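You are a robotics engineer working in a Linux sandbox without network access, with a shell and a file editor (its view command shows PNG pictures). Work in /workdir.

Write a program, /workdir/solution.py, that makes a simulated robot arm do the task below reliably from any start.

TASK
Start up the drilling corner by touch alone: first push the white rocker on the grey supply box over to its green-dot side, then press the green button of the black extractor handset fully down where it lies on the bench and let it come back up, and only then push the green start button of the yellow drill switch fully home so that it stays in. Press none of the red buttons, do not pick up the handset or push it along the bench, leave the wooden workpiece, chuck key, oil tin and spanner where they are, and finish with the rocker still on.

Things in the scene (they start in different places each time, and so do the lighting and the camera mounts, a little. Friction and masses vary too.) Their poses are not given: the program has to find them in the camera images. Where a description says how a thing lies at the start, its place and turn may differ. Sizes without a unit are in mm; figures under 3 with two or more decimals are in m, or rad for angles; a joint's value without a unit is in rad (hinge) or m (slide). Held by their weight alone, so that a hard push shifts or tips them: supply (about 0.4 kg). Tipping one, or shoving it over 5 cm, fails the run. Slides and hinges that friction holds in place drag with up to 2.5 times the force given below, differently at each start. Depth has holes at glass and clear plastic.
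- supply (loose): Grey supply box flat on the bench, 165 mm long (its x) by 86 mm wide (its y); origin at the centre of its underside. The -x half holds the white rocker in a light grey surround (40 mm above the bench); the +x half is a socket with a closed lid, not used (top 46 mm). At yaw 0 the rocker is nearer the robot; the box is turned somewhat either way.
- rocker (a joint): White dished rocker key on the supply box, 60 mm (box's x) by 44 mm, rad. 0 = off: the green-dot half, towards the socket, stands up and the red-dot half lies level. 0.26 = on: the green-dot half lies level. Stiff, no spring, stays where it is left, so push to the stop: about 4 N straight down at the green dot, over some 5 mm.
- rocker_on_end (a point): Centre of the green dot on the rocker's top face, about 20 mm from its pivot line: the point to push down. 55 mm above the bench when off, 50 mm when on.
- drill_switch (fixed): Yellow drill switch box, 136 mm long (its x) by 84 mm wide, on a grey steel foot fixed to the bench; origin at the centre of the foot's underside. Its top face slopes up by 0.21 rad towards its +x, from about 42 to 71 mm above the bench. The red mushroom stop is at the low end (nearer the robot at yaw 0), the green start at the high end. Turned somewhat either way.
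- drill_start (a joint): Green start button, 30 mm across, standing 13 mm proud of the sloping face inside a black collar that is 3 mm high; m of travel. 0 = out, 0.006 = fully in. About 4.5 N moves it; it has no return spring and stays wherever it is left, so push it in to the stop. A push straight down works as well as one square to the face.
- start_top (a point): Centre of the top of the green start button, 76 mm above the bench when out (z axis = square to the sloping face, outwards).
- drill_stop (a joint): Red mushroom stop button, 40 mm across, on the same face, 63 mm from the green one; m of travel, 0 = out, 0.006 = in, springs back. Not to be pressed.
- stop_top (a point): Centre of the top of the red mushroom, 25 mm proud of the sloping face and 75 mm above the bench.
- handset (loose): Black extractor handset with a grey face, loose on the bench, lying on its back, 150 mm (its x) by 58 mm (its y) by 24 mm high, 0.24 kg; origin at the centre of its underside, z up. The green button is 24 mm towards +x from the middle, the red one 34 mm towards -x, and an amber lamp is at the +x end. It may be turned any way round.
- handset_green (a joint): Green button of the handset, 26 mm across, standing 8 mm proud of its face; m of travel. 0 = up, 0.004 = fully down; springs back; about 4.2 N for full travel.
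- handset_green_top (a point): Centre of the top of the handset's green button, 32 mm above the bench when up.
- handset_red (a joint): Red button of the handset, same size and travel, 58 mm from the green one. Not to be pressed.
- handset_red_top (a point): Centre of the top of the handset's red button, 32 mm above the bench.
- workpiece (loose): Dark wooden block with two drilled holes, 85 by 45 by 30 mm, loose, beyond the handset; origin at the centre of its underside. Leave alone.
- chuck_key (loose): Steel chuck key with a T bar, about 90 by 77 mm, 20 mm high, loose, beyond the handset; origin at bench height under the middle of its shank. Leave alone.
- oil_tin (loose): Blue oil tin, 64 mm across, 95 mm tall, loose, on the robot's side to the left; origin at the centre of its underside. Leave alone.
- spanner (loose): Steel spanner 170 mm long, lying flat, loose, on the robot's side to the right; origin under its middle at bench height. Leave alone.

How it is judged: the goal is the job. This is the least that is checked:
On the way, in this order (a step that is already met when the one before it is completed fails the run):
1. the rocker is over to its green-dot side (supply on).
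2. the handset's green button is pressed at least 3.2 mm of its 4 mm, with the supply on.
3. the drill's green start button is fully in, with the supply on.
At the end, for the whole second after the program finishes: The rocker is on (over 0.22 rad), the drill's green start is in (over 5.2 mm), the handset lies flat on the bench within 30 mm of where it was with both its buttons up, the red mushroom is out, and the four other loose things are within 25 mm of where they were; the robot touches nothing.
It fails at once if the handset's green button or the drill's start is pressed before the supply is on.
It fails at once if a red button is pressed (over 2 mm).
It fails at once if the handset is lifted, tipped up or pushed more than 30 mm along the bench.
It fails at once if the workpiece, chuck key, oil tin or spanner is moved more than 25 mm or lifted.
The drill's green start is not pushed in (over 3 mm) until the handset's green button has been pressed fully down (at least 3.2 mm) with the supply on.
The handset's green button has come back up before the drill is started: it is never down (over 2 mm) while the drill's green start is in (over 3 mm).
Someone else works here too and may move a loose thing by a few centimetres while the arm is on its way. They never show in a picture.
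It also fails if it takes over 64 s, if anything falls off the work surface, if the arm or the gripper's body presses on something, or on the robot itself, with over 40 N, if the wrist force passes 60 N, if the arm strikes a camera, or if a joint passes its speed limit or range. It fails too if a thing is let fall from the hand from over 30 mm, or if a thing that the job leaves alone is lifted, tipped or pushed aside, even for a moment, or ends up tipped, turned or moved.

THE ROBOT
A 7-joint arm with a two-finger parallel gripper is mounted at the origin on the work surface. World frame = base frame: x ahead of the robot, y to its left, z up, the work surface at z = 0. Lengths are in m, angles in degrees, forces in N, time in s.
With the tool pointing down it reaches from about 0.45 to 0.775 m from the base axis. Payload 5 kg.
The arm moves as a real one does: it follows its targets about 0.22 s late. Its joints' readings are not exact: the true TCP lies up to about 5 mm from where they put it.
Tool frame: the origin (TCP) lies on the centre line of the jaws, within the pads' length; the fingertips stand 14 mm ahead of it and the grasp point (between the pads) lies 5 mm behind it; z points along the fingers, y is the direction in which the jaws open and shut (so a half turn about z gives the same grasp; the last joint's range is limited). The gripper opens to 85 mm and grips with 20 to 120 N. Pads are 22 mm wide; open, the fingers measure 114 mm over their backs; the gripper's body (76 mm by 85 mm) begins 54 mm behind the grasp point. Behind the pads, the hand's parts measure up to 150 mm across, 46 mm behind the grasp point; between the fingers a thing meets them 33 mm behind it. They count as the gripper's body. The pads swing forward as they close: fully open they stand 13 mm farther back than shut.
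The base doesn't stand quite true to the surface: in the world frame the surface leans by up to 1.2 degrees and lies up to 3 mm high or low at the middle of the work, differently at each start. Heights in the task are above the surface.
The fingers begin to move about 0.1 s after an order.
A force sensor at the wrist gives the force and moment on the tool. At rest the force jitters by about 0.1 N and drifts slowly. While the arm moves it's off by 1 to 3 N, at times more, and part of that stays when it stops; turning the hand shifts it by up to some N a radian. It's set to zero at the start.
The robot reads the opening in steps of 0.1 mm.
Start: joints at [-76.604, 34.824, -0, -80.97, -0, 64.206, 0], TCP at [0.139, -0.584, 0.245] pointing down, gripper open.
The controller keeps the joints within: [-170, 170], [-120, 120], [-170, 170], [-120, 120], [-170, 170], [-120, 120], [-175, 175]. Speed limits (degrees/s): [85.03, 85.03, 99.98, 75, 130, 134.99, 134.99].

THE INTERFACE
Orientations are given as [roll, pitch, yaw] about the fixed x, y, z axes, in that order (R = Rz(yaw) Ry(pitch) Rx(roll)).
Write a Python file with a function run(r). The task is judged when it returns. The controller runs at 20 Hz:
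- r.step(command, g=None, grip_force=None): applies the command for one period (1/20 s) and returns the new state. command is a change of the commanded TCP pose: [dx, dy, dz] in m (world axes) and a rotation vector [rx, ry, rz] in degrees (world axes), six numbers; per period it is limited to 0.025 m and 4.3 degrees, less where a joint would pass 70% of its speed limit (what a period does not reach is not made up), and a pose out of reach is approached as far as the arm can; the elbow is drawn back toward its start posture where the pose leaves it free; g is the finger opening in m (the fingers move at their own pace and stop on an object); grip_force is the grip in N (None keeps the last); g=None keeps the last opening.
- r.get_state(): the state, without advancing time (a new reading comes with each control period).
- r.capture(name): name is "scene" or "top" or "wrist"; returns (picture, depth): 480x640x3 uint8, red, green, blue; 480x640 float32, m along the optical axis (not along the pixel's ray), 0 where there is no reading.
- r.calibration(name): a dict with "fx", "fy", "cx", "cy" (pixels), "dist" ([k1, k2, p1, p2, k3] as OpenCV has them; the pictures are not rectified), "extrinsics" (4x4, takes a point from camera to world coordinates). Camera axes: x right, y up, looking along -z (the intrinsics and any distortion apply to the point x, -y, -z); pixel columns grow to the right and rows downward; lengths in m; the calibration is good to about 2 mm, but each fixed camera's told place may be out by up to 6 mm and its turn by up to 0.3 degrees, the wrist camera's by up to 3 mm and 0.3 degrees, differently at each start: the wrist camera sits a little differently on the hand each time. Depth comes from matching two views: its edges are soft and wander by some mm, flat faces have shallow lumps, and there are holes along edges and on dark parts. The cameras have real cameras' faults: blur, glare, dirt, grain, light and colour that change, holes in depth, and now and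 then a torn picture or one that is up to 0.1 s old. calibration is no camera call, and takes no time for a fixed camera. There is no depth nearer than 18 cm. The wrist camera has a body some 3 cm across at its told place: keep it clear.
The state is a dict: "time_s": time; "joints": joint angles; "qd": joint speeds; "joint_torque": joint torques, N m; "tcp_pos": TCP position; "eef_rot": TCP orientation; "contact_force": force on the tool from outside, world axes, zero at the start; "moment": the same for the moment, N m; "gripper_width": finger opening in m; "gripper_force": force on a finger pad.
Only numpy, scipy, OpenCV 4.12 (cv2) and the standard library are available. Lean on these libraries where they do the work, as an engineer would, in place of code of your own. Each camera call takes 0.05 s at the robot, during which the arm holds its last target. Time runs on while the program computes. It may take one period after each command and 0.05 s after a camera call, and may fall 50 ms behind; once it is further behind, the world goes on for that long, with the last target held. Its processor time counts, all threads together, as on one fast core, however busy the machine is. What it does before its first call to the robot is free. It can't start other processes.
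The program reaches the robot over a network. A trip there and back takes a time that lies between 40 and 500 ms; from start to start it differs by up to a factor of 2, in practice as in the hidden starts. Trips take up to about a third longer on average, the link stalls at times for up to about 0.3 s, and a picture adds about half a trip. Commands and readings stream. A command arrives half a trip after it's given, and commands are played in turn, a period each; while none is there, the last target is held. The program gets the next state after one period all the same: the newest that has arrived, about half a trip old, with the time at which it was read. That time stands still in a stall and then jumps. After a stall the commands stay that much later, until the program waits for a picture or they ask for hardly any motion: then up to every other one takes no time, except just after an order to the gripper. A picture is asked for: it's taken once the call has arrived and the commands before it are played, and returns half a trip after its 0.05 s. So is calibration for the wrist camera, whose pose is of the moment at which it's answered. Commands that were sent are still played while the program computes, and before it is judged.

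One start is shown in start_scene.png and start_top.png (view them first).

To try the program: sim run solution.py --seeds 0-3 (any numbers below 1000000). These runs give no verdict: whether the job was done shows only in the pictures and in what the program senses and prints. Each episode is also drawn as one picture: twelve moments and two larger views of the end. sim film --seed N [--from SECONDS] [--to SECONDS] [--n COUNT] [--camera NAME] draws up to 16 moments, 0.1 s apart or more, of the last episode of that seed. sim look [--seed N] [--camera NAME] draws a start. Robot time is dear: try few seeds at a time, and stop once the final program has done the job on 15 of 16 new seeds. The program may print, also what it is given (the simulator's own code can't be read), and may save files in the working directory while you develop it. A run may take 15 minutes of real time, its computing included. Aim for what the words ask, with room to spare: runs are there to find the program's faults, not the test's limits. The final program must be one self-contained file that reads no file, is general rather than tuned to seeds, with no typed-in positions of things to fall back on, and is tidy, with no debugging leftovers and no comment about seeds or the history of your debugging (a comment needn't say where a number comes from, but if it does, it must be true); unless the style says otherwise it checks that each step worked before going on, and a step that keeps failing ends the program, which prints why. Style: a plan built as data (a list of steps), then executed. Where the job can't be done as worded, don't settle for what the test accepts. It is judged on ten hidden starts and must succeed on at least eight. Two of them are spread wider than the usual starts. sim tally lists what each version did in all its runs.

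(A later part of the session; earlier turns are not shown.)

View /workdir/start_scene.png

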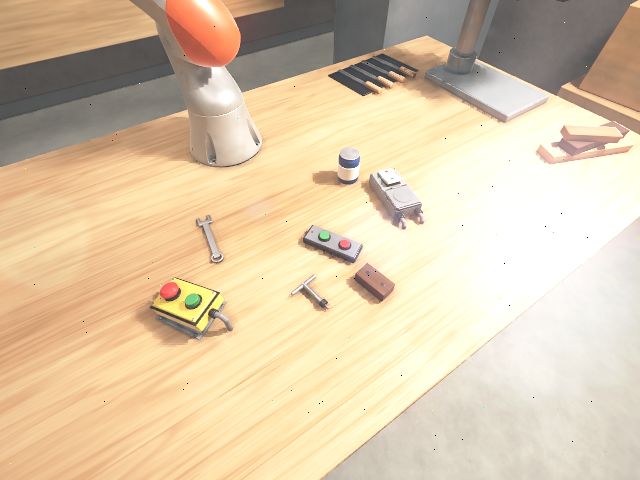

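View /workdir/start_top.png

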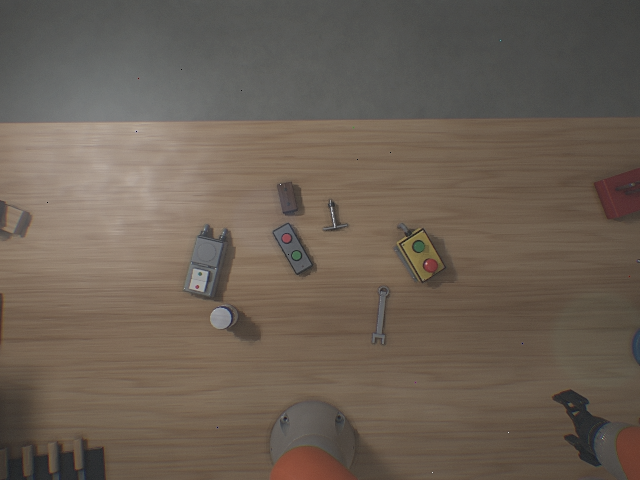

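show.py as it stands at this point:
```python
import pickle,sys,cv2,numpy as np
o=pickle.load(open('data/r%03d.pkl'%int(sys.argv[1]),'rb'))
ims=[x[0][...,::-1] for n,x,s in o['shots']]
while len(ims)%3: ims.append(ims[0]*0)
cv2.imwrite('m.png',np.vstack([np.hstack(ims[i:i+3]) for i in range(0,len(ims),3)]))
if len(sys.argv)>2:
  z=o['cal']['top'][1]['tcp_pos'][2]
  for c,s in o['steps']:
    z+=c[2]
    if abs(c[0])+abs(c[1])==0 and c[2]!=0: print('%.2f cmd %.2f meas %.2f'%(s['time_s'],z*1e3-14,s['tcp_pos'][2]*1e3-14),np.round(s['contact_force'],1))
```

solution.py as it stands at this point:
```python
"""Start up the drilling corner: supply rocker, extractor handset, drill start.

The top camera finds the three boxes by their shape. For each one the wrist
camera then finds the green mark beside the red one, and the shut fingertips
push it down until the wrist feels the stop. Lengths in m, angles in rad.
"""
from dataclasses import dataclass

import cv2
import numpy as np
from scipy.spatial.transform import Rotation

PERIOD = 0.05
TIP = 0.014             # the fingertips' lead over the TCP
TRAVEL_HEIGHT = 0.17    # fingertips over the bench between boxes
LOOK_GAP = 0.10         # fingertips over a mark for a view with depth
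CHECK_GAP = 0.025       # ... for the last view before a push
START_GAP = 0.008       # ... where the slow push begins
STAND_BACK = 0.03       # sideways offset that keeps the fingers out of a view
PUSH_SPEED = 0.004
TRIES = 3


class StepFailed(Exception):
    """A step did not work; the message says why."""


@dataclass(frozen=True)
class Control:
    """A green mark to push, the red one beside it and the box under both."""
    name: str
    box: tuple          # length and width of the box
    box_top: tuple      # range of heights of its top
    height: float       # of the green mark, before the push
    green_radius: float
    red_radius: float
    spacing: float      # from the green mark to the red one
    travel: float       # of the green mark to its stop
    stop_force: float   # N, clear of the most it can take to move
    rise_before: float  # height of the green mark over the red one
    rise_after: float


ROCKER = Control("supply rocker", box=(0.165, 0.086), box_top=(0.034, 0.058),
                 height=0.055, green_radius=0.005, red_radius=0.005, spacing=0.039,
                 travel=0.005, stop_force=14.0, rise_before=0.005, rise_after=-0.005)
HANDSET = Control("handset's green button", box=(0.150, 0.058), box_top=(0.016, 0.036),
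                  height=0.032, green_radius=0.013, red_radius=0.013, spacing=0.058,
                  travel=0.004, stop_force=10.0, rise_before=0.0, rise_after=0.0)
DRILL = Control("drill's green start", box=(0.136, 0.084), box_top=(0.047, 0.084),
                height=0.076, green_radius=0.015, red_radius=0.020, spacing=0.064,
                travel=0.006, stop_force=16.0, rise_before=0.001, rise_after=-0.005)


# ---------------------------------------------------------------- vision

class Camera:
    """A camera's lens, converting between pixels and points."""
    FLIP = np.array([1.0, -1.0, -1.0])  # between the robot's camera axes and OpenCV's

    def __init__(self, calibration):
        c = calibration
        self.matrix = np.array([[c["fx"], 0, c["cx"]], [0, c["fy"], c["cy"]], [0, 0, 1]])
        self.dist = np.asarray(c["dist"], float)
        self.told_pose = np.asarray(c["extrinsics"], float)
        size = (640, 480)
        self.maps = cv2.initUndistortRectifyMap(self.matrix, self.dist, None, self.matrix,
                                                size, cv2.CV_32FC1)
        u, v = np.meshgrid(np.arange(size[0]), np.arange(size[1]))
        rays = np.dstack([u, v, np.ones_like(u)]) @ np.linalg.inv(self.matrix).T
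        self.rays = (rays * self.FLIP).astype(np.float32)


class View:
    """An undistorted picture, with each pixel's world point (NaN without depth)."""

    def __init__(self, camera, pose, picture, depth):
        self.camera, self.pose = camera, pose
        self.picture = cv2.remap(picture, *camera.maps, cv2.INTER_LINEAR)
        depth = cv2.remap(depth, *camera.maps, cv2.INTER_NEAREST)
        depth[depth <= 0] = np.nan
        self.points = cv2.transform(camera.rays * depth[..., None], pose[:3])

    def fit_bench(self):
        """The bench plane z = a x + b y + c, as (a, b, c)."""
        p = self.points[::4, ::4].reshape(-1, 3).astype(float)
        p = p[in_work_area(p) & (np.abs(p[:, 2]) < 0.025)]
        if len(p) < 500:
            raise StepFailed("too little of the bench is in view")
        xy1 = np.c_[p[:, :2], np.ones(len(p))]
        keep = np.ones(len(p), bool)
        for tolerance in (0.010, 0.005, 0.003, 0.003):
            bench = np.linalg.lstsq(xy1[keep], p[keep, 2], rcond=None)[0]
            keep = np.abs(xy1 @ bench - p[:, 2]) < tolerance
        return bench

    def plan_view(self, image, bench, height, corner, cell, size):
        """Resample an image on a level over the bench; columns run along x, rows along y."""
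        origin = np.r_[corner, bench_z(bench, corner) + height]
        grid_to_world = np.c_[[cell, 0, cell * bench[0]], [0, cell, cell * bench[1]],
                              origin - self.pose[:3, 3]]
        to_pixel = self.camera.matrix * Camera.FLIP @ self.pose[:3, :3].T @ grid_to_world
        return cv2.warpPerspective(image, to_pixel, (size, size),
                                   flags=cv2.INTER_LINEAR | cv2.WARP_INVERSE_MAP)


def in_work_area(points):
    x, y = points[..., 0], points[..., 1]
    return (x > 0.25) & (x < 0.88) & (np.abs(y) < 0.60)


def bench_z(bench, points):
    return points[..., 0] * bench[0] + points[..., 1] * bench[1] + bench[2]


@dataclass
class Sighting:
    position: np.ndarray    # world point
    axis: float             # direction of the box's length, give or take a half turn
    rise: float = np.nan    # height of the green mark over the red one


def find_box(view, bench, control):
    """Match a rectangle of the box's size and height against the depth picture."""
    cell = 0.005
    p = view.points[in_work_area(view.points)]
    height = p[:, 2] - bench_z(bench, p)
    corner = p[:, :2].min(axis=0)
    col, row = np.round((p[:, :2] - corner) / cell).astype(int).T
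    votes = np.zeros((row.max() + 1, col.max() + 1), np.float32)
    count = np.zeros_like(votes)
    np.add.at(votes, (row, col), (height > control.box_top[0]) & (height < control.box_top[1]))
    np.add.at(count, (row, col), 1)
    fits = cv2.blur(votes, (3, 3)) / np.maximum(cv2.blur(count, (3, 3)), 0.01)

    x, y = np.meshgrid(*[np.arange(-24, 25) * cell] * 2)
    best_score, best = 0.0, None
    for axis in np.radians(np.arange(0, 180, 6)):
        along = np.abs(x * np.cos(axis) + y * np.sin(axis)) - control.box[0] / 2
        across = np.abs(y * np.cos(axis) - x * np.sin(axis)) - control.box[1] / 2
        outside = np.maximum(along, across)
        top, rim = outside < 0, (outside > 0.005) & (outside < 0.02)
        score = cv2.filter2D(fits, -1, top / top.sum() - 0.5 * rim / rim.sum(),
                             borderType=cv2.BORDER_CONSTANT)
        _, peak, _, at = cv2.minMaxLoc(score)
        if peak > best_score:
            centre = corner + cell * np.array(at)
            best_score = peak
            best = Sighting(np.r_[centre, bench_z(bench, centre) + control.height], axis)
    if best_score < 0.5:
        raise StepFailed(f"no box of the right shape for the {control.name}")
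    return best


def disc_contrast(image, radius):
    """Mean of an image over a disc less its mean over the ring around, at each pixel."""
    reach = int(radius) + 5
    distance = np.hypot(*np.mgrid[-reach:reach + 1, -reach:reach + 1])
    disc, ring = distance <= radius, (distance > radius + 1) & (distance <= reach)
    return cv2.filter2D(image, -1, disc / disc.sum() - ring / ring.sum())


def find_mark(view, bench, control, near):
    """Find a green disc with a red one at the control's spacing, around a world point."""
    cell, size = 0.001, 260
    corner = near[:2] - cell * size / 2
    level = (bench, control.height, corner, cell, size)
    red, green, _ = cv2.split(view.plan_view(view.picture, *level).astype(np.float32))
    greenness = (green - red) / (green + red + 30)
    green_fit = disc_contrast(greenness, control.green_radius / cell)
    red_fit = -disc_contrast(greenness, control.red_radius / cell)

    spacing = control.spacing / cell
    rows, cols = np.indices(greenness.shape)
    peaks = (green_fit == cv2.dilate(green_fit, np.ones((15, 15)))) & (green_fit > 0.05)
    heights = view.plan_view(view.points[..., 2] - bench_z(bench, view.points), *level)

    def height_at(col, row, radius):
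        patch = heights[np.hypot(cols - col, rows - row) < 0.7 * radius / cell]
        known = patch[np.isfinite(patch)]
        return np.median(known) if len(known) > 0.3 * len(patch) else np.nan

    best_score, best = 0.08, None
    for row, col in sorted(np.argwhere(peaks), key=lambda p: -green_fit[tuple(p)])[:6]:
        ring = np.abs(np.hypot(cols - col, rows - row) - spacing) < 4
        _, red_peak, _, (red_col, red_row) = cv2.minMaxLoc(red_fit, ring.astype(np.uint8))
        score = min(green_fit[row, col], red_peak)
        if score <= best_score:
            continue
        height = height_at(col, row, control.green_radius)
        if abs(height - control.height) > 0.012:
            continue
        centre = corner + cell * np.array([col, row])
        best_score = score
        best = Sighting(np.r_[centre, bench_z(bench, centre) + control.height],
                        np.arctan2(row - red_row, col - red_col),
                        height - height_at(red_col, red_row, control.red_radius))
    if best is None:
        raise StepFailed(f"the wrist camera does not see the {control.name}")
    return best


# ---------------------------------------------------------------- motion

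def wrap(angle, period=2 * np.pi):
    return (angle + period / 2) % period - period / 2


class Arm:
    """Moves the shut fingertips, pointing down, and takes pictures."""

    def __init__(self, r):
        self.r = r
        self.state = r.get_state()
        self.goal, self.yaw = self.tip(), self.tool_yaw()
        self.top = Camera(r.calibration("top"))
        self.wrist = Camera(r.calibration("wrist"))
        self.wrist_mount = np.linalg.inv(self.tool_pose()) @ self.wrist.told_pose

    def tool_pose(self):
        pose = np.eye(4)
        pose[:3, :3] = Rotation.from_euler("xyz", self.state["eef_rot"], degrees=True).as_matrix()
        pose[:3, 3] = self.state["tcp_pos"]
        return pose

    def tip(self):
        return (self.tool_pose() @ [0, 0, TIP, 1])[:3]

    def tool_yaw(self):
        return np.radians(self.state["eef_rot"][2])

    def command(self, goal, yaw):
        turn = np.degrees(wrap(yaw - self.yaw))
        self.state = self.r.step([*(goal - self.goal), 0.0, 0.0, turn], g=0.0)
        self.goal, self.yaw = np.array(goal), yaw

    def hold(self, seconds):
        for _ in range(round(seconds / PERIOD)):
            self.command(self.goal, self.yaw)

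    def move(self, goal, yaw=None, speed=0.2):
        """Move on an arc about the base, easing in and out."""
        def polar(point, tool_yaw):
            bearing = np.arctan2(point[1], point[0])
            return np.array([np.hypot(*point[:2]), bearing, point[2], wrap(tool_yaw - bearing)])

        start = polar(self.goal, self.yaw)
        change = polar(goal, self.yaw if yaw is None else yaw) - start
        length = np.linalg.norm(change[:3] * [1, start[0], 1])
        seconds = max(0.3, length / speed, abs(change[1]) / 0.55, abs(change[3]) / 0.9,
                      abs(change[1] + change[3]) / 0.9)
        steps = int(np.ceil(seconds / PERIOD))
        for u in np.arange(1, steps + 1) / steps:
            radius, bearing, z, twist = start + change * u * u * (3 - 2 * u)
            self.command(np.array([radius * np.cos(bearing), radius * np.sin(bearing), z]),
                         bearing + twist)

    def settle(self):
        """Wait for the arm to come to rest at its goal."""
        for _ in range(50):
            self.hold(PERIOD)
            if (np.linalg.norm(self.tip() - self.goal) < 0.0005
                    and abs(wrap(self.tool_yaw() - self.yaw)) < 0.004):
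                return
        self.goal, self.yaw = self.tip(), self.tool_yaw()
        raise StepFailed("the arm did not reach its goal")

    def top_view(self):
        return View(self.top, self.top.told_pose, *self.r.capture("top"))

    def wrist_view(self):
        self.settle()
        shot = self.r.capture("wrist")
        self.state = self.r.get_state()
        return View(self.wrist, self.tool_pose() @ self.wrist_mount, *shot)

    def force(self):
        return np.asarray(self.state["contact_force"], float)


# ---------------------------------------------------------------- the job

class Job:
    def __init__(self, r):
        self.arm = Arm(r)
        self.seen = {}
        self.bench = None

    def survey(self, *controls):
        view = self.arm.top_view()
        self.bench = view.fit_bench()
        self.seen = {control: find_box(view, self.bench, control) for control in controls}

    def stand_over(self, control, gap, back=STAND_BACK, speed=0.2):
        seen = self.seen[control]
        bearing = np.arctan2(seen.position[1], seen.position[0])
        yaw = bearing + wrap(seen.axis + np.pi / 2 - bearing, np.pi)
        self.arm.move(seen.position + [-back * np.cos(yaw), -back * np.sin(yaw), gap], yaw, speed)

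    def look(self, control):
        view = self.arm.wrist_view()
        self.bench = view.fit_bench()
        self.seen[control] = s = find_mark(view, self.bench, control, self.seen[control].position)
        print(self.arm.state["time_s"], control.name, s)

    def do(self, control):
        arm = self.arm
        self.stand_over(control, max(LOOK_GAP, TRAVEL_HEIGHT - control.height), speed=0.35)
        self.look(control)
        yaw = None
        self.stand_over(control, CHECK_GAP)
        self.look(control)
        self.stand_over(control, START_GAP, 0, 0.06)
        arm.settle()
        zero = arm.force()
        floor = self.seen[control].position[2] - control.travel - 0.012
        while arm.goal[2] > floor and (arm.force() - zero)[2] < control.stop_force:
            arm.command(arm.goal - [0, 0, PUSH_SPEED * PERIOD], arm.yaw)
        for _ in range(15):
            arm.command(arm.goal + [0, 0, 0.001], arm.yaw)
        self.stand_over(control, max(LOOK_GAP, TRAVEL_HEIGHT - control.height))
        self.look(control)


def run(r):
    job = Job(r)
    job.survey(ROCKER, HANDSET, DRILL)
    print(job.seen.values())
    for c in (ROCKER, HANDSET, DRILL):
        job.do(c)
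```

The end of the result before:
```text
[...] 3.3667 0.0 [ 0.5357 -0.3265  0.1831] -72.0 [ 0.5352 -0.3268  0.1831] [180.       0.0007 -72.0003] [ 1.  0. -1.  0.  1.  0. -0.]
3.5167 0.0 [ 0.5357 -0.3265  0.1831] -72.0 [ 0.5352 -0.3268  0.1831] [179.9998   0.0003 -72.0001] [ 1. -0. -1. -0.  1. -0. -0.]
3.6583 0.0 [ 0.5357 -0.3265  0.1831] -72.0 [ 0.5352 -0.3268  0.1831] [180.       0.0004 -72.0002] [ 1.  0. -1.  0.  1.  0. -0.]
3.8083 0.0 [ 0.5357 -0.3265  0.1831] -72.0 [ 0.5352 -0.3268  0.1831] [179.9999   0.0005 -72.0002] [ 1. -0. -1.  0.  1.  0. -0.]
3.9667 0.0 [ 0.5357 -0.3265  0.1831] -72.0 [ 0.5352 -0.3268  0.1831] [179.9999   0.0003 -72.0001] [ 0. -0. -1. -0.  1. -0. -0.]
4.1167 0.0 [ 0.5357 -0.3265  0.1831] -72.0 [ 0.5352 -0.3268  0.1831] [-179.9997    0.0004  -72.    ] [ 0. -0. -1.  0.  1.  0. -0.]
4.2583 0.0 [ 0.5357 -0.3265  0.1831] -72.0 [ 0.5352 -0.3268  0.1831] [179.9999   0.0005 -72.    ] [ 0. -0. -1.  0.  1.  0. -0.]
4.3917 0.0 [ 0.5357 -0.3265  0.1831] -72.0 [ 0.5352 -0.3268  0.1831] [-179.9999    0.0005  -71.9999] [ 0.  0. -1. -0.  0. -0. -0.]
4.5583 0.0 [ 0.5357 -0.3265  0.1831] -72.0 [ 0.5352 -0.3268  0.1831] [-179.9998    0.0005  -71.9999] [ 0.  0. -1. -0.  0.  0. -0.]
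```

```bash
cd /workdir; python3 - <<'E'
s=open('solution.py').read()
s=s.replace("speed=0.35","speed=0.28")
s=s.replace('''        for _ in range(50):
            self.hold(PERIOD)
            if (np.linalg.norm(self.tip() - self.goal) < 0.0005
                    and abs(wrap(self.tool_yaw() - self.yaw)) < 0.004):
                return
        self.goal, self.yaw = self.tip(), self.tool_yaw()
        raise''','''        goal, yaw = self.goal, self.yaw
        for _ in range(2):
            for _ in range(36):
                self.hold(PERIOD)
                if (np.linalg.norm(self.tip() - goal) < 0.0006
                        and abs(wrap(self.tool_yaw() - yaw)) < 0.004):
                    return
            self.goal, self.yaw = self.tip(), self.tool_yaw()
            self.move(goal, yaw)
        raise''')
open('solution.py','w').write(s)
E
cat solution.py harness.txt > dev.py; sim run dev.py --seeds 1; python3 show.py 2 f
```

View /workdir/m.png

```text
seed 1: ran (35.82 s, 0.29 s of it while the program computed)
  peaks (forces smoothed over 0.04 s; joint_speed as a share of its limit): {'wrist_N': 34.11, 'joint_speed': 0.61}
  printed:
    dict_values([Sighting(position=array([ 0.545 , -0.355 ,  0.0539]), axis=np.float64(0.3141592653589793), rise=nan), Sighting(position=array([ 0.53  , -0.04  ,  0.0322]), axis=np.float64(2.4085543677521746), rise=nan), Sighting(position=array([0.635 , 0.21  , 0.0752]), axis=np.float64(0.10471975511965978), rise=nan)])
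    3.1417 supply rocker Sighting(position=array([ 0.523 , -0.368 ,  0.0586]), axis=np.float64(0.3045108832021125), rise=np.float64(0.004592380543215882))
    4.5167 supply rocker Sighting(position=array([ 0.523 , -0.368 ,  0.0582]), axis=np.float64(0.29654580906970046), rise=nan)
    11.875 supply rocker Sighting(position=array([ 0.523 , -0.369 ,  0.0587]), axis=np.float64(0.24497866312686414), rise=np.float64(-0.005285940455785176))
    14.975 handset's green button Sighting(position=array([ 0.516 , -0.036 ,  0.0353]), axis=np.float64(2.4668517113662407), rise=np.float64(0.00011031314022126593))
    16.525 handset's green button Sighting(position=array([ 0.517 , -0.036 ,  0.0346]), axis=np.float64(2.4558631426835067), rise=nan)
    23.7333 handset's green button Sighting(position=array([ 0.516 , -0.037 ,  0.0352]), axis=np.float64(2.4558631426835067), rise=np.float64(0.00027841260011645524))
    25.6083 drill's green start Sighting(position=array([0.657, 0.198, 0.077]), axis=np.float64(-0.016665123713940747), rise=np.float64(0.0015217523856345533))
    27.0 drill's green start Sighting(position=array([0.657 , 0.199 , 0.0766]), axis=np.float64(-0.016665123713940747), rise=nan)
    34.3833 drill's green start Sighting(position=array([0.659 , 0.199 , 0.0769]), axis=np.float64(0.016665123713940747), rise=np.float64(-0.004230220316771394))
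    saved 2
seed 1 drawn, picture: /workdir/pics/film_3_1.png
1 run
5.67 cmd 66.02 meas 66.38 [-0.2  0.   0.1]
5.72 cmd 65.82 meas 66.32 [-0.1  0.3  0. ]
5.77 cmd 65.62 meas 66.29 [-0.2  0.2  0. ]
5.82 cmd 65.42 meas 66.26 [-0.1  0.1  0. ]
5.87 cmd 65.22 meas 66.24 [0.2 0.2 0.2]
5.92 cmd 65.02 meas 66.19 [-0.1  0.   0.1]
5.96 cmd 64.82 meas 66.11 [-0.1  0.2  0.1]
6.01 cmd 64.62 meas 65.99 [-0.2  0.2  0.1]
6.07 cmd 64.42 meas 65.81 [-0.   0.2  0.1]
6.12 cmd 64.22 meas 65.64 [-0.1  0.3  0.1]
6.17 cmd 64.02 meas 65.46 [-0.2  0.   0. ]
6.20 cmd 63.82 meas 65.34 [-0.3  0.4  0.2]
6.22 cmd 63.62 meas 65.24 [-0.1  0.4  0.1]
6.31 cmd 63.42 meas 64.92 [-0.2  0.2  0.1]
6.37 cmd 63.22 meas 64.69 [-0.4  0.1 -0.2]
6.42 cmd 63.02 meas 64.49 [-0.3  0.3  0.1]
6.47 cmd 62.82 meas 64.29 [-0.2  0.4 -0.1]
6.51 cmd 62.62 meas 64.12 [0.1 0.2 0.1]
6.57 cmd 62.42 meas 63.89 [ 0.   0.4 -0. ]
6.61 cmd 62.22 meas 63.72 [ 0.   0.3 -0.1]
6.65 cmd 62.02 meas 63.56 [0.  0.3 0.1]
6.68 cmd 61.82 meas 63.42 [-0.1  0.2 -0. ]
6.75 cmd 61.62 meas 63.16 [0.1 0.4 0.1]
6.81 cmd 61.42 meas 62.92 [ 0.2  0.5 -0. ]
6.84 cmd 61.22 meas 62.79 [-0.   0.4 -0.1]
6.89 cmd 61.02 meas 62.59 [0.1 0.2 0. ]
6.94 cmd 60.82 meas 62.39 [0.3 0.5 0.1]
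7.02 cmd 60.62 meas 62.09 [0.4 0.3 0.2]
7.07 cmd 60.42 meas 61.89 [0.4 0.2 0.1]
7.12 cmd 60.22 meas 61.69 [-0.   0.4  0.2]
7.16 cmd 60.02 meas 61.52 [ 0.2  0.3 -0.2]
7.21 cmd 59.82 meas 61.32 [0.1 0.  0.1]
7.26 cmd 59.62 meas 61.12 [0.1 0.1 0. ]
7.32 cmd 59.42 meas 60.89 [0.1 0.  0.3]
7.36 cmd 59.22 meas 60.72 [-0.1  0.   0.3]
7.41 cmd 59.02 meas 60.52 [ 0.  -0.1  0.3]
7.47 cmd 58.82 meas 60.29 [0.1 0.  0.3]
7.50 cmd 58.62 meas 60.16 [-0.1  0.2  0.3]
7.57 cmd 58.42 meas 59.89 [-0.3  0.2  0.1]
7.60 cmd 58.22 meas 59.76 [0.1 0.3 1. ]
7.67 cmd 58.02 meas 59.57 [-0.3  0.5  4.3]
7.72 cmd 57.82 meas 59.45 [-0.6  1.1  7.1]
7.76 cmd 57.62 meas 59.34 [-0.3  1.1  7.1]
7.82 cmd 57.42 meas 59.14 [0.  1.6 7.6]
7.86 cmd 57.22 meas 58.99 [0.6 1.7 7.4]
7.92 cmd 57.02 meas 58.78 [0.8 1.8 7.7]
7.97 cmd 56.82 meas 58.59 [1.7 2.  7.9]
8.02 cmd 56.62 meas 58.41 [1.9 2.2 8.3]
8.06 cmd 56.42 meas 58.26 [2.  2.6 8.4]
8.10 cmd 56.22 meas 58.10 [2.1 1.9 8.3]
8.12 cmd 56.02 meas 58.01 [2.6 1.9 8.2]
8.19 cmd 55.82 meas 57.75 [2.5 2.  8.2]
8.22 cmd 55.62 meas 57.62 [2.5 1.7 8.3]
8.31 cmd 55.42 meas 57.30 [2.6 1.6 8.3]
8.36 cmd 55.22 meas 57.10 [2.8 1.1 8.1]
8.41 cmd 55.02 meas 56.90 [2.7 1.4 8.1]
8.47 cmd 54.82 meas 56.67 [2.8 1.1 7.9]
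8.52 cmd 54.62 meas 56.47 [2.5 1.1 8.1]
8.57 cmd 54.42 meas 56.27 [2.6 1.1 7.8]
8.62 cmd 54.22 meas 56.07 [2.6 1.2 7.8]
8.65 cmd 54.02 meas 55.94 [2.6 1.1 7.8]
8.69 cmd 53.82 meas 55.77 [2.6 0.9 7.8]
8.74 cmd 53.62 meas 55.57 [2.7 0.9 7.7]
8.81 cmd 53.42 meas 55.30 [2.8 1.1 7.8]
8.85 cmd 53.22 meas 55.14 [2.7 1.  7.7]
8.89 cmd 53.02 meas 54.97 [2.7 0.8 7.8]
8.97 cmd 52.82 meas 54.67 [2.6 0.9 7.6]
9.01 cmd 52.62 meas 54.50 [2.5 0.9 7.4]
9.06 cmd 52.42 meas 54.30 [2.7 0.9 7.4]
9.10 cmd 52.22 meas 54.13 [2.6 0.9 7.5]
9.17 cmd 52.02 meas 53.86 [2.6 0.6 7.5]
9.22 cmd 51.82 meas 53.66 [2.8 0.8 7.7]
9.25 cmd 51.62 meas 53.53 [2.9 1.  7.7]
9.32 cmd 51.42 meas 53.27 [2.6 1.1 7.6]
9.34 cmd 51.22 meas 53.17 [2.6 0.9 7.8]
9.41 cmd 51.02 meas 52.91 [2.8 1.3 8.4]
9.46 cmd 50.82 meas 52.74 [3.  1.3 9.1]
9.52 cmd 50.62 meas 52.54 [ 2.7  1.5 10.4]
9.56 cmd 50.42 meas 52.41 [ 2.4  1.9 14. ]
9.62 cmd 50.22 meas 52.30 [ 1.1  2.8 18.3]
9.67 cmd 51.22 meas 52.21 [ 0.4  3.4 21.9]
9.70 cmd 52.22 meas 52.15 [-0.3  3.8 24.4]
9.72 cmd 53.22 meas 52.11 [-0.5  4.  26.1]
9.81 cmd 54.22 meas 51.96 [-2.2  5.  32.3]
9.87 cmd 55.22 meas 51.89 [-2.9  5.4 34.9]
9.91 cmd 56.22 meas 51.95 [-2.6  5.1 31.5]
9.95 cmd 57.22 meas 52.07 [-1.3  4.2 23.7]
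10.02 cmd 58.22 meas 52.40 [1.6 1.7 8.6]
10.06 cmd 59.22 meas 52.68 [0.7 0.2 0.5]
10.10 cmd 60.22 meas 53.07 [ 0.1  0.2 -0.2]
10.17 cmd 61.22 meas 54.10 [0.2 0.2 0.4]
10.22 cmd 62.22 meas 55.01 [ 0.6 -0.1  0. ]
10.24 cmd 63.22 meas 55.48 [0.3 0.1 0.1]
10.32 cmd 64.22 meas 56.93 [ 0.5 -0.1 -0. ]
10.37 cmd 65.22 meas 57.91 [0.2 0.  0.1]
17.69 cmd 42.44 meas 42.81 [-0.1  1.8 -0.3]
17.73 cmd 42.24 meas 42.75 [-0.2  1.7  0. ]
17.81 cmd 42.04 meas 42.69 [-0.2  1.7  0.1]
17.86 cmd 41.84 meas 42.67 [-0.1  1.9  0. ]
17.91 cmd 41.64 meas 42.64 [-0.1  1.7  0.1]
17.96 cmd 41.44 meas 42.58 [-0.3  1.9 -0.2]
17.98 cmd 41.24 meas 42.54 [-0.3  1.8  0. ]
18.05 cmd 41.04 meas 42.37 [-0.2  1.8  0.2]
18.11 cmd 40.84 meas 42.20 [-0.1  1.8  0.1]
18.14 cmd 40.64 meas 42.08 [-0.2  1.5 -0. ]
18.20 cmd 40.44 meas 41.87 [-0.1  1.6  0.3]
18.26 cmd 40.24 meas 41.65 [0.  1.5 0.1]
18.29 cmd 40.04 meas 41.53 [-0.1  1.4  0. ]
18.36 cmd 39.84 meas 41.27 [-0.2  1.5  0.2]
18.41 cmd 39.64 meas 41.07 [-0.1  1.3  0.2]
18.46 cmd 39.44 meas 40.87 [-0.4  1.3  0.3]
18.51 cmd 39.24 meas 40.67 [-0.4  1.4  0.1]
18.55 cmd 39.04 meas 40.51 [-0.4  1.5  0.2]
18.60 cmd 38.84 meas 40.31 [-0.4  1.5  0.1]
18.65 cmd 38.64 meas 40.11 [-0.2  1.5  0.2]
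18.71 cmd 38.44 meas 39.88 [-0.2  1.2  0.1]
18.75 cmd 38.24 meas 39.71 [-0.1  1.3  0.2]
18.78 cmd 38.04 meas 39.58 [-0.4  1.5  0.1]
18.86 cmd 37.84 meas 39.27 [-0.1  1.3  0.2]
18.89 cmd 37.64 meas 39.14 [-0.2  1.3  0.1]
18.94 cmd 37.44 meas 38.94 [-0.1  1.2  0.1]
19.00 cmd 37.24 meas 38.71 [-0.1  1.3  0. ]
19.05 cmd 37.04 meas 38.52 [-0.   1.4 -0. ]
19.10 cmd 36.84 meas 38.33 [-0.1  1.4 -0. ]
19.15 cmd 36.64 meas 38.13 [-0.1  1.1 -0.1]
19.20 cmd 36.44 meas 37.94 [-0.2  1.2  0.2]
19.25 cmd 36.24 meas 37.74 [0.  1.1 0.4]
19.30 cmd 36.04 meas 37.54 [-0.1  1.2 -0.2]
19.35 cmd 35.84 meas 37.34 [ 0.   1.4 -0.1]
19.38 cmd 35.64 meas 37.21 [0.1 1.3 0. ]
19.45 cmd 35.44 meas 36.94 [0.1 1.  0.1]
19.51 cmd 35.24 meas 36.71 [0.1 1.3 0.1]
19.54 cmd 35.04 meas 36.58 [-0.1  0.9  0. ]
19.60 cmd 34.84 meas 36.34 [-0.   1.2  0.2]
19.66 cmd 34.64 meas 36.11 [-0.3  1.2  0.2]
19.70 cmd 34.44 meas 35.94 [-0.3  1.1  0.2]
19.76 cmd 34.24 meas 35.71 [-0.2  1.3  0. ]
19.81 cmd 34.04 meas 35.51 [-0.1  1.   0. ]
19.85 cmd 33.84 meas 35.34 [-0.2  1.2 -0.1]
19.90 cmd 33.64 meas 35.14 [-0.3  1.3 -0.2]
19.96 cmd 33.44 meas 34.91 [-0.3  1.3  0.1]
19.99 cmd 33.24 meas 34.78 [-0.2  1.2 -0.1]
20.06 cmd 33.04 meas 34.51 [-0.5  1.4  0.1]
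20.11 cmd 32.84 meas 34.31 [-0.2  1.4 -0.1]
20.14 cmd 32.64 meas 34.17 [-0.4  1.3 -0. ]
20.19 cmd 32.44 meas 33.98 [-0.4  1.4 -0. ]
20.25 cmd 32.24 meas 33.74 [-0.2  1.3 -0.1]
20.30 cmd 32.04 meas 33.55 [-0.6  1.4  1.1]
20.36 cmd 31.84 meas 33.33 [-0.9  1.6  1.3]
20.41 cmd 31.64 meas 33.13 [-0.6  1.5  1.5]
20.46 cmd 31.44 meas 32.94 [-0.5  1.5  1.5]
20.50 cmd 31.24 meas 32.77 [-0.6  1.5  1.7]
20.55 cmd 31.04 meas 32.57 [-0.7  1.3  1.9]
20.61 cmd 30.84 meas 32.34 [-0.8  1.2  2.1]
20.65 cmd 30.64 meas 32.18 [-0.8  1.3  2.2]
20.69 cmd 30.44 meas 32.01 [-0.9  1.1  2.6]
20.76 cmd 30.24 meas 31.75 [-1.1  1.2  2.9]
20.78 cmd 30.04 meas 31.65 [-1.   1.   2.9]
20.86 cmd 29.84 meas 31.35 [-1.1  1.1  2.8]
20.91 cmd 29.64 meas 31.15 [-1.3  1.1  3. ]
20.96 cmd 29.44 meas 30.96 [-1.2  1.4  3.1]
21.00 cmd 29.24 meas 30.79 [-1.2  1.4  3.4]
21.06 cmd 29.04 meas 30.56 [-1.3  1.3  3.7]
21.10 cmd 28.84 meas 30.39 [-1.3  1.2  3.7]
21.12 cmd 28.64 meas 30.33 [-1.3  1.3  3.6]
21.20 cmd 28.44 meas 30.00 [-1.2  1.4  3.8]
21.26 cmd 28.24 meas 29.77 [-1.4  1.4  3.9]
21.28 cmd 28.04 meas 29.67 [-1.3  1.4  4. ]
21.36 cmd 27.84 meas 29.40 [-2.7  1.6 10.1]
21.39 cmd 28.84 meas 29.33 [-3.6  1.5 13.8]
21.44 cmd 29.84 meas 29.21 [-4.8  1.6 18.7]
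21.51 cmd 30.84 meas 29.07 [-6.4  1.6 25.3]
21.56 cmd 31.84 meas 28.96 [-7.4  1.7 30.5]
21.60 cmd 32.84 meas 28.89 [-8.3  1.7 33.5]
21.66 cmd 33.84 meas 28.98 [-7.8  1.9 29.7]
21.70 cmd 34.84 meas 29.18 [-5.   1.9 21. ]
21.75 cmd 35.84 meas 29.52 [-1.9  1.7  5.7]
21.78 cmd 36.84 meas 29.83 [-0.8  1.8  3.7]
21.82 cmd 37.84 meas 30.38 [-0.7  1.9  3.8]
21.91 cmd 38.84 meas 31.77 [-0.9  1.5  2.5]
21.96 cmd 39.84 meas 32.68 [-0.5  1.7  1.7]
22.01 cmd 40.84 meas 33.63 [-0.1  1.7  0.7]
22.05 cmd 41.84 meas 34.41 [ 0.1  1.3 -0.1]
22.10 cmd 42.84 meas 35.37 [-0.   1.8  0.1]
28.14 cmd 84.38 meas 84.75 [-0.4  1.4  0.1]
28.21 cmd 84.18 meas 84.67 [-0.3  1.6  0.1]
28.26 cmd 83.98 meas 84.63 [-0.6  1.5  0. ]
28.31 cmd 83.78 meas 84.61 [-0.5  1.5 -0. ]
28.35 cmd 83.58 meas 84.59 [-0.3  1.5  0. ]
28.40 cmd 83.38 meas 84.54 [-0.3  1.4 -0.2]
28.46 cmd 83.18 meas 84.43 [-0.4  1.3 -0. ]
28.51 cmd 82.98 meas 84.30 [-0.3  1.3  0.2]
28.56 cmd 82.78 meas 84.14 [-0.4  1.2  0. ]
28.60 cmd 82.58 meas 84.00 [-0.4  1.2  0.1]
28.66 cmd 82.38 meas 83.80 [-0.4  1.4 -0.2]
28.70 cmd 82.18 meas 83.65 [-0.5  1.3 -0.3]
28.76 cmd 81.98 meas 83.43 [-0.5  1.4 -0.2]
28.81 cmd 81.78 meas 83.23 [-0.3  1.3 -0. ]
28.84 cmd 81.58 meas 83.10 [-0.5  1.4 -0. ]
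28.87 cmd 81.38 meas 83.00 [-0.4  1.4 -0.1]
28.96 cmd 81.18 meas 82.64 [-0.4  1.5 -0.1]
29.01 cmd 80.98 meas 82.44 [-0.4  1.7  0. ]
29.05 cmd 80.78 meas 82.28 [-0.3  1.6 -0.3]
29.10 cmd 80.58 meas 82.08 [-0.4  1.7 -0.3]
29.15 cmd 80.38 meas 81.88 [-0.3  1.8 -0.2]
29.19 cmd 80.18 meas 81.71 [-0.4  1.7 -0.2]
29.26 cmd 79.98 meas 81.44 [-0.5  1.6 -0.2]
29.31 cmd 79.78 meas 81.24 [-0.7  1.6  0.1]
29.36 cmd 79.58 meas 81.04 [-0.5  1.5 -0.1]
29.41 cmd 79.38 meas 80.85 [-0.7  1.8 -0. ]
29.46 cmd 79.18 meas 80.64 [-0.5  1.6  0.1]
29.51 cmd 78.98 meas 80.44 [-0.5  1.8  0.1]
29.56 cmd 78.78 meas 80.24 [-0.2  1.7  0.1]
29.61 cmd 78.58 meas 80.04 [-0.4  1.6  0.2]
29.66 cmd 78.38 meas 79.84 [-0.3  1.6  0.1]
29.71 cmd 78.18 meas 79.65 [-0.4  1.6  0.2]
29.76 cmd 77.98 meas 79.45 [-0.7  1.4 -0.1]
29.81 cmd 77.78 meas 79.24 [-0.8  1.5  0. ]
29.86 cmd 77.58 meas 79.04 [-0.5  1.5  0.2]
29.91 cmd 77.38 meas 78.84 [-0.5  1.4  0. ]
29.96 cmd 77.18 meas 78.64 [-0.5  1.6 -0. ]
30.01 cmd 76.98 meas 78.44 [-0.6  1.6  0.2]
30.06 cmd 76.78 meas 78.24 [-0.7  1.4  0.3]
30.10 cmd 76.58 meas 78.08 [-0.9  1.5  0.2]
30.14 cmd 76.38 meas 77.91 [-0.9  1.5  0.1]
30.21 cmd 76.18 meas 77.64 [-0.7  1.7 -0.1]
30.26 cmd 75.98 meas 77.44 [-0.9  1.6  0.1]
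30.30 cmd 75.78 meas 77.28 [-0.6  1.7  0.1]
30.35 cmd 75.58 meas 77.08 [-0.6  1.6  0.1]
30.41 cmd 75.38 meas 76.88 [-0.8  1.7  2.9]
30.46 cmd 75.18 meas 76.78 [-1.5  1.4  5.7]
30.50 cmd 74.98 meas 76.70 [-1.9  1.3  7.4]
30.53 cmd 74.78 meas 76.61 [-1.9  1.3  7.1]
30.58 cmd 74.58 meas 76.44 [-1.5  1.2  7.5]
30.66 cmd 74.38 meas 76.15 [-1.3  1.2  7.2]
30.70 cmd 74.18 meas 76.00 [-1.2  1.4  7.2]
30.75 cmd 73.98 meas 75.81 [-1.2  1.3  7.3]
30.79 cmd 73.78 meas 75.65 [-0.9  1.1  7.6]
30.86 cmd 73.58 meas 75.39 [-0.4  1.2  7.6]
30.91 cmd 73.38 meas 75.21 [-0.   1.1  7.5]
30.96 cmd 73.18 meas 75.01 [0.1 1.1 7.5]
30.99 cmd 72.98 meas 74.89 [0.3 0.8 7.6]
31.05 cmd 72.78 meas 74.67 [0.2 1.2 7.4]
31.07 cmd 72.58 meas 74.60 [0.5 1.2 7.7]
31.16 cmd 72.38 meas 74.25 [0.7 1.1 7.4]
31.20 cmd 72.18 meas 74.10 [1.  1.3 7.9]
31.26 cmd 71.98 meas 73.87 [1.1 1.1 7.9]
31.31 cmd 71.78 meas 73.68 [1.3 0.9 7.8]
31.36 cmd 71.58 meas 73.49 [1.5 0.9 8. ]
31.41 cmd 71.38 meas 73.30 [1.9 0.8 8.1]
31.45 cmd 71.18 meas 73.14 [1.7 0.9 8.2]
31.51 cmd 70.98 meas 72.92 [2.1 1.  8.2]
31.56 cmd 70.78 meas 72.73 [2.5 0.9 8.3]
31.61 cmd 70.58 meas 72.54 [2.4 0.8 8.2]
31.66 cmd 70.38 meas 72.35 [2.7 0.9 8.1]
31.70 cmd 70.18 meas 72.19 [2.7 1.  8.3]
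31.75 cmd 69.98 meas 72.01 [3.1 1.  8.2]
31.80 cmd 69.78 meas 71.81 [3.2 1.2 8.3]
31.84 cmd 69.58 meas 71.66 [3.4 1.  8.5]
31.90 cmd 69.38 meas 71.44 [3.6 1.  8.2]
31.96 cmd 69.18 meas 71.21 [3.9 1.4 8.4]
31.99 cmd 68.98 meas 71.09 [4.  1.2 8.4]
32.06 cmd 68.78 meas 70.83 [4.5 1.2 8.5]
32.11 cmd 68.58 meas 70.66 [ 4.3  1.  11.6]
32.15 cmd 68.38 meas 70.59 [ 3.6  0.7 13.9]
32.19 cmd 68.18 meas 70.52 [ 3.1  0.4 16.4]
32.26 cmd 69.18 meas 70.41 [ 2.1  0.1 20.2]
32.31 cmd 70.18 meas 70.33 [ 1.4 -0.1 23.4]
32.35 cmd 71.18 meas 70.26 [ 0.7 -0.4 26.1]
32.40 cmd 72.18 meas 70.18 [ 0.  -0.8 29. ]
32.46 cmd 73.18 meas 70.13 [-0.8 -0.8 31.5]
32.50 cmd 74.18 meas 70.18 [-0.6 -0.8 28.7]
32.54 cmd 75.18 meas 70.30 [ 0.3 -0.3 23.2]
32.60 cmd 76.18 meas 70.57 [ 2.4  0.4 12.3]
32.66 cmd 77.18 meas 70.94 [-0.1  1.5  1.2]
32.68 cmd 78.18 meas 71.08 [-1.2  1.5 -0.2]
32.76 cmd 79.18 meas 72.06 [-1.2  1.6  0.3]
32.78 cmd 80.18 meas 72.50 [-1.   1.7  0.2]
32.85 cmd 81.18 meas 73.75 [-0.7  1.5  0.2]
32.91 cmd 82.18 meas 74.88 [-0.6  1.6  0.3]
32.93 cmd 83.18 meas 75.37 [-0.8  1.6  0.3]
```

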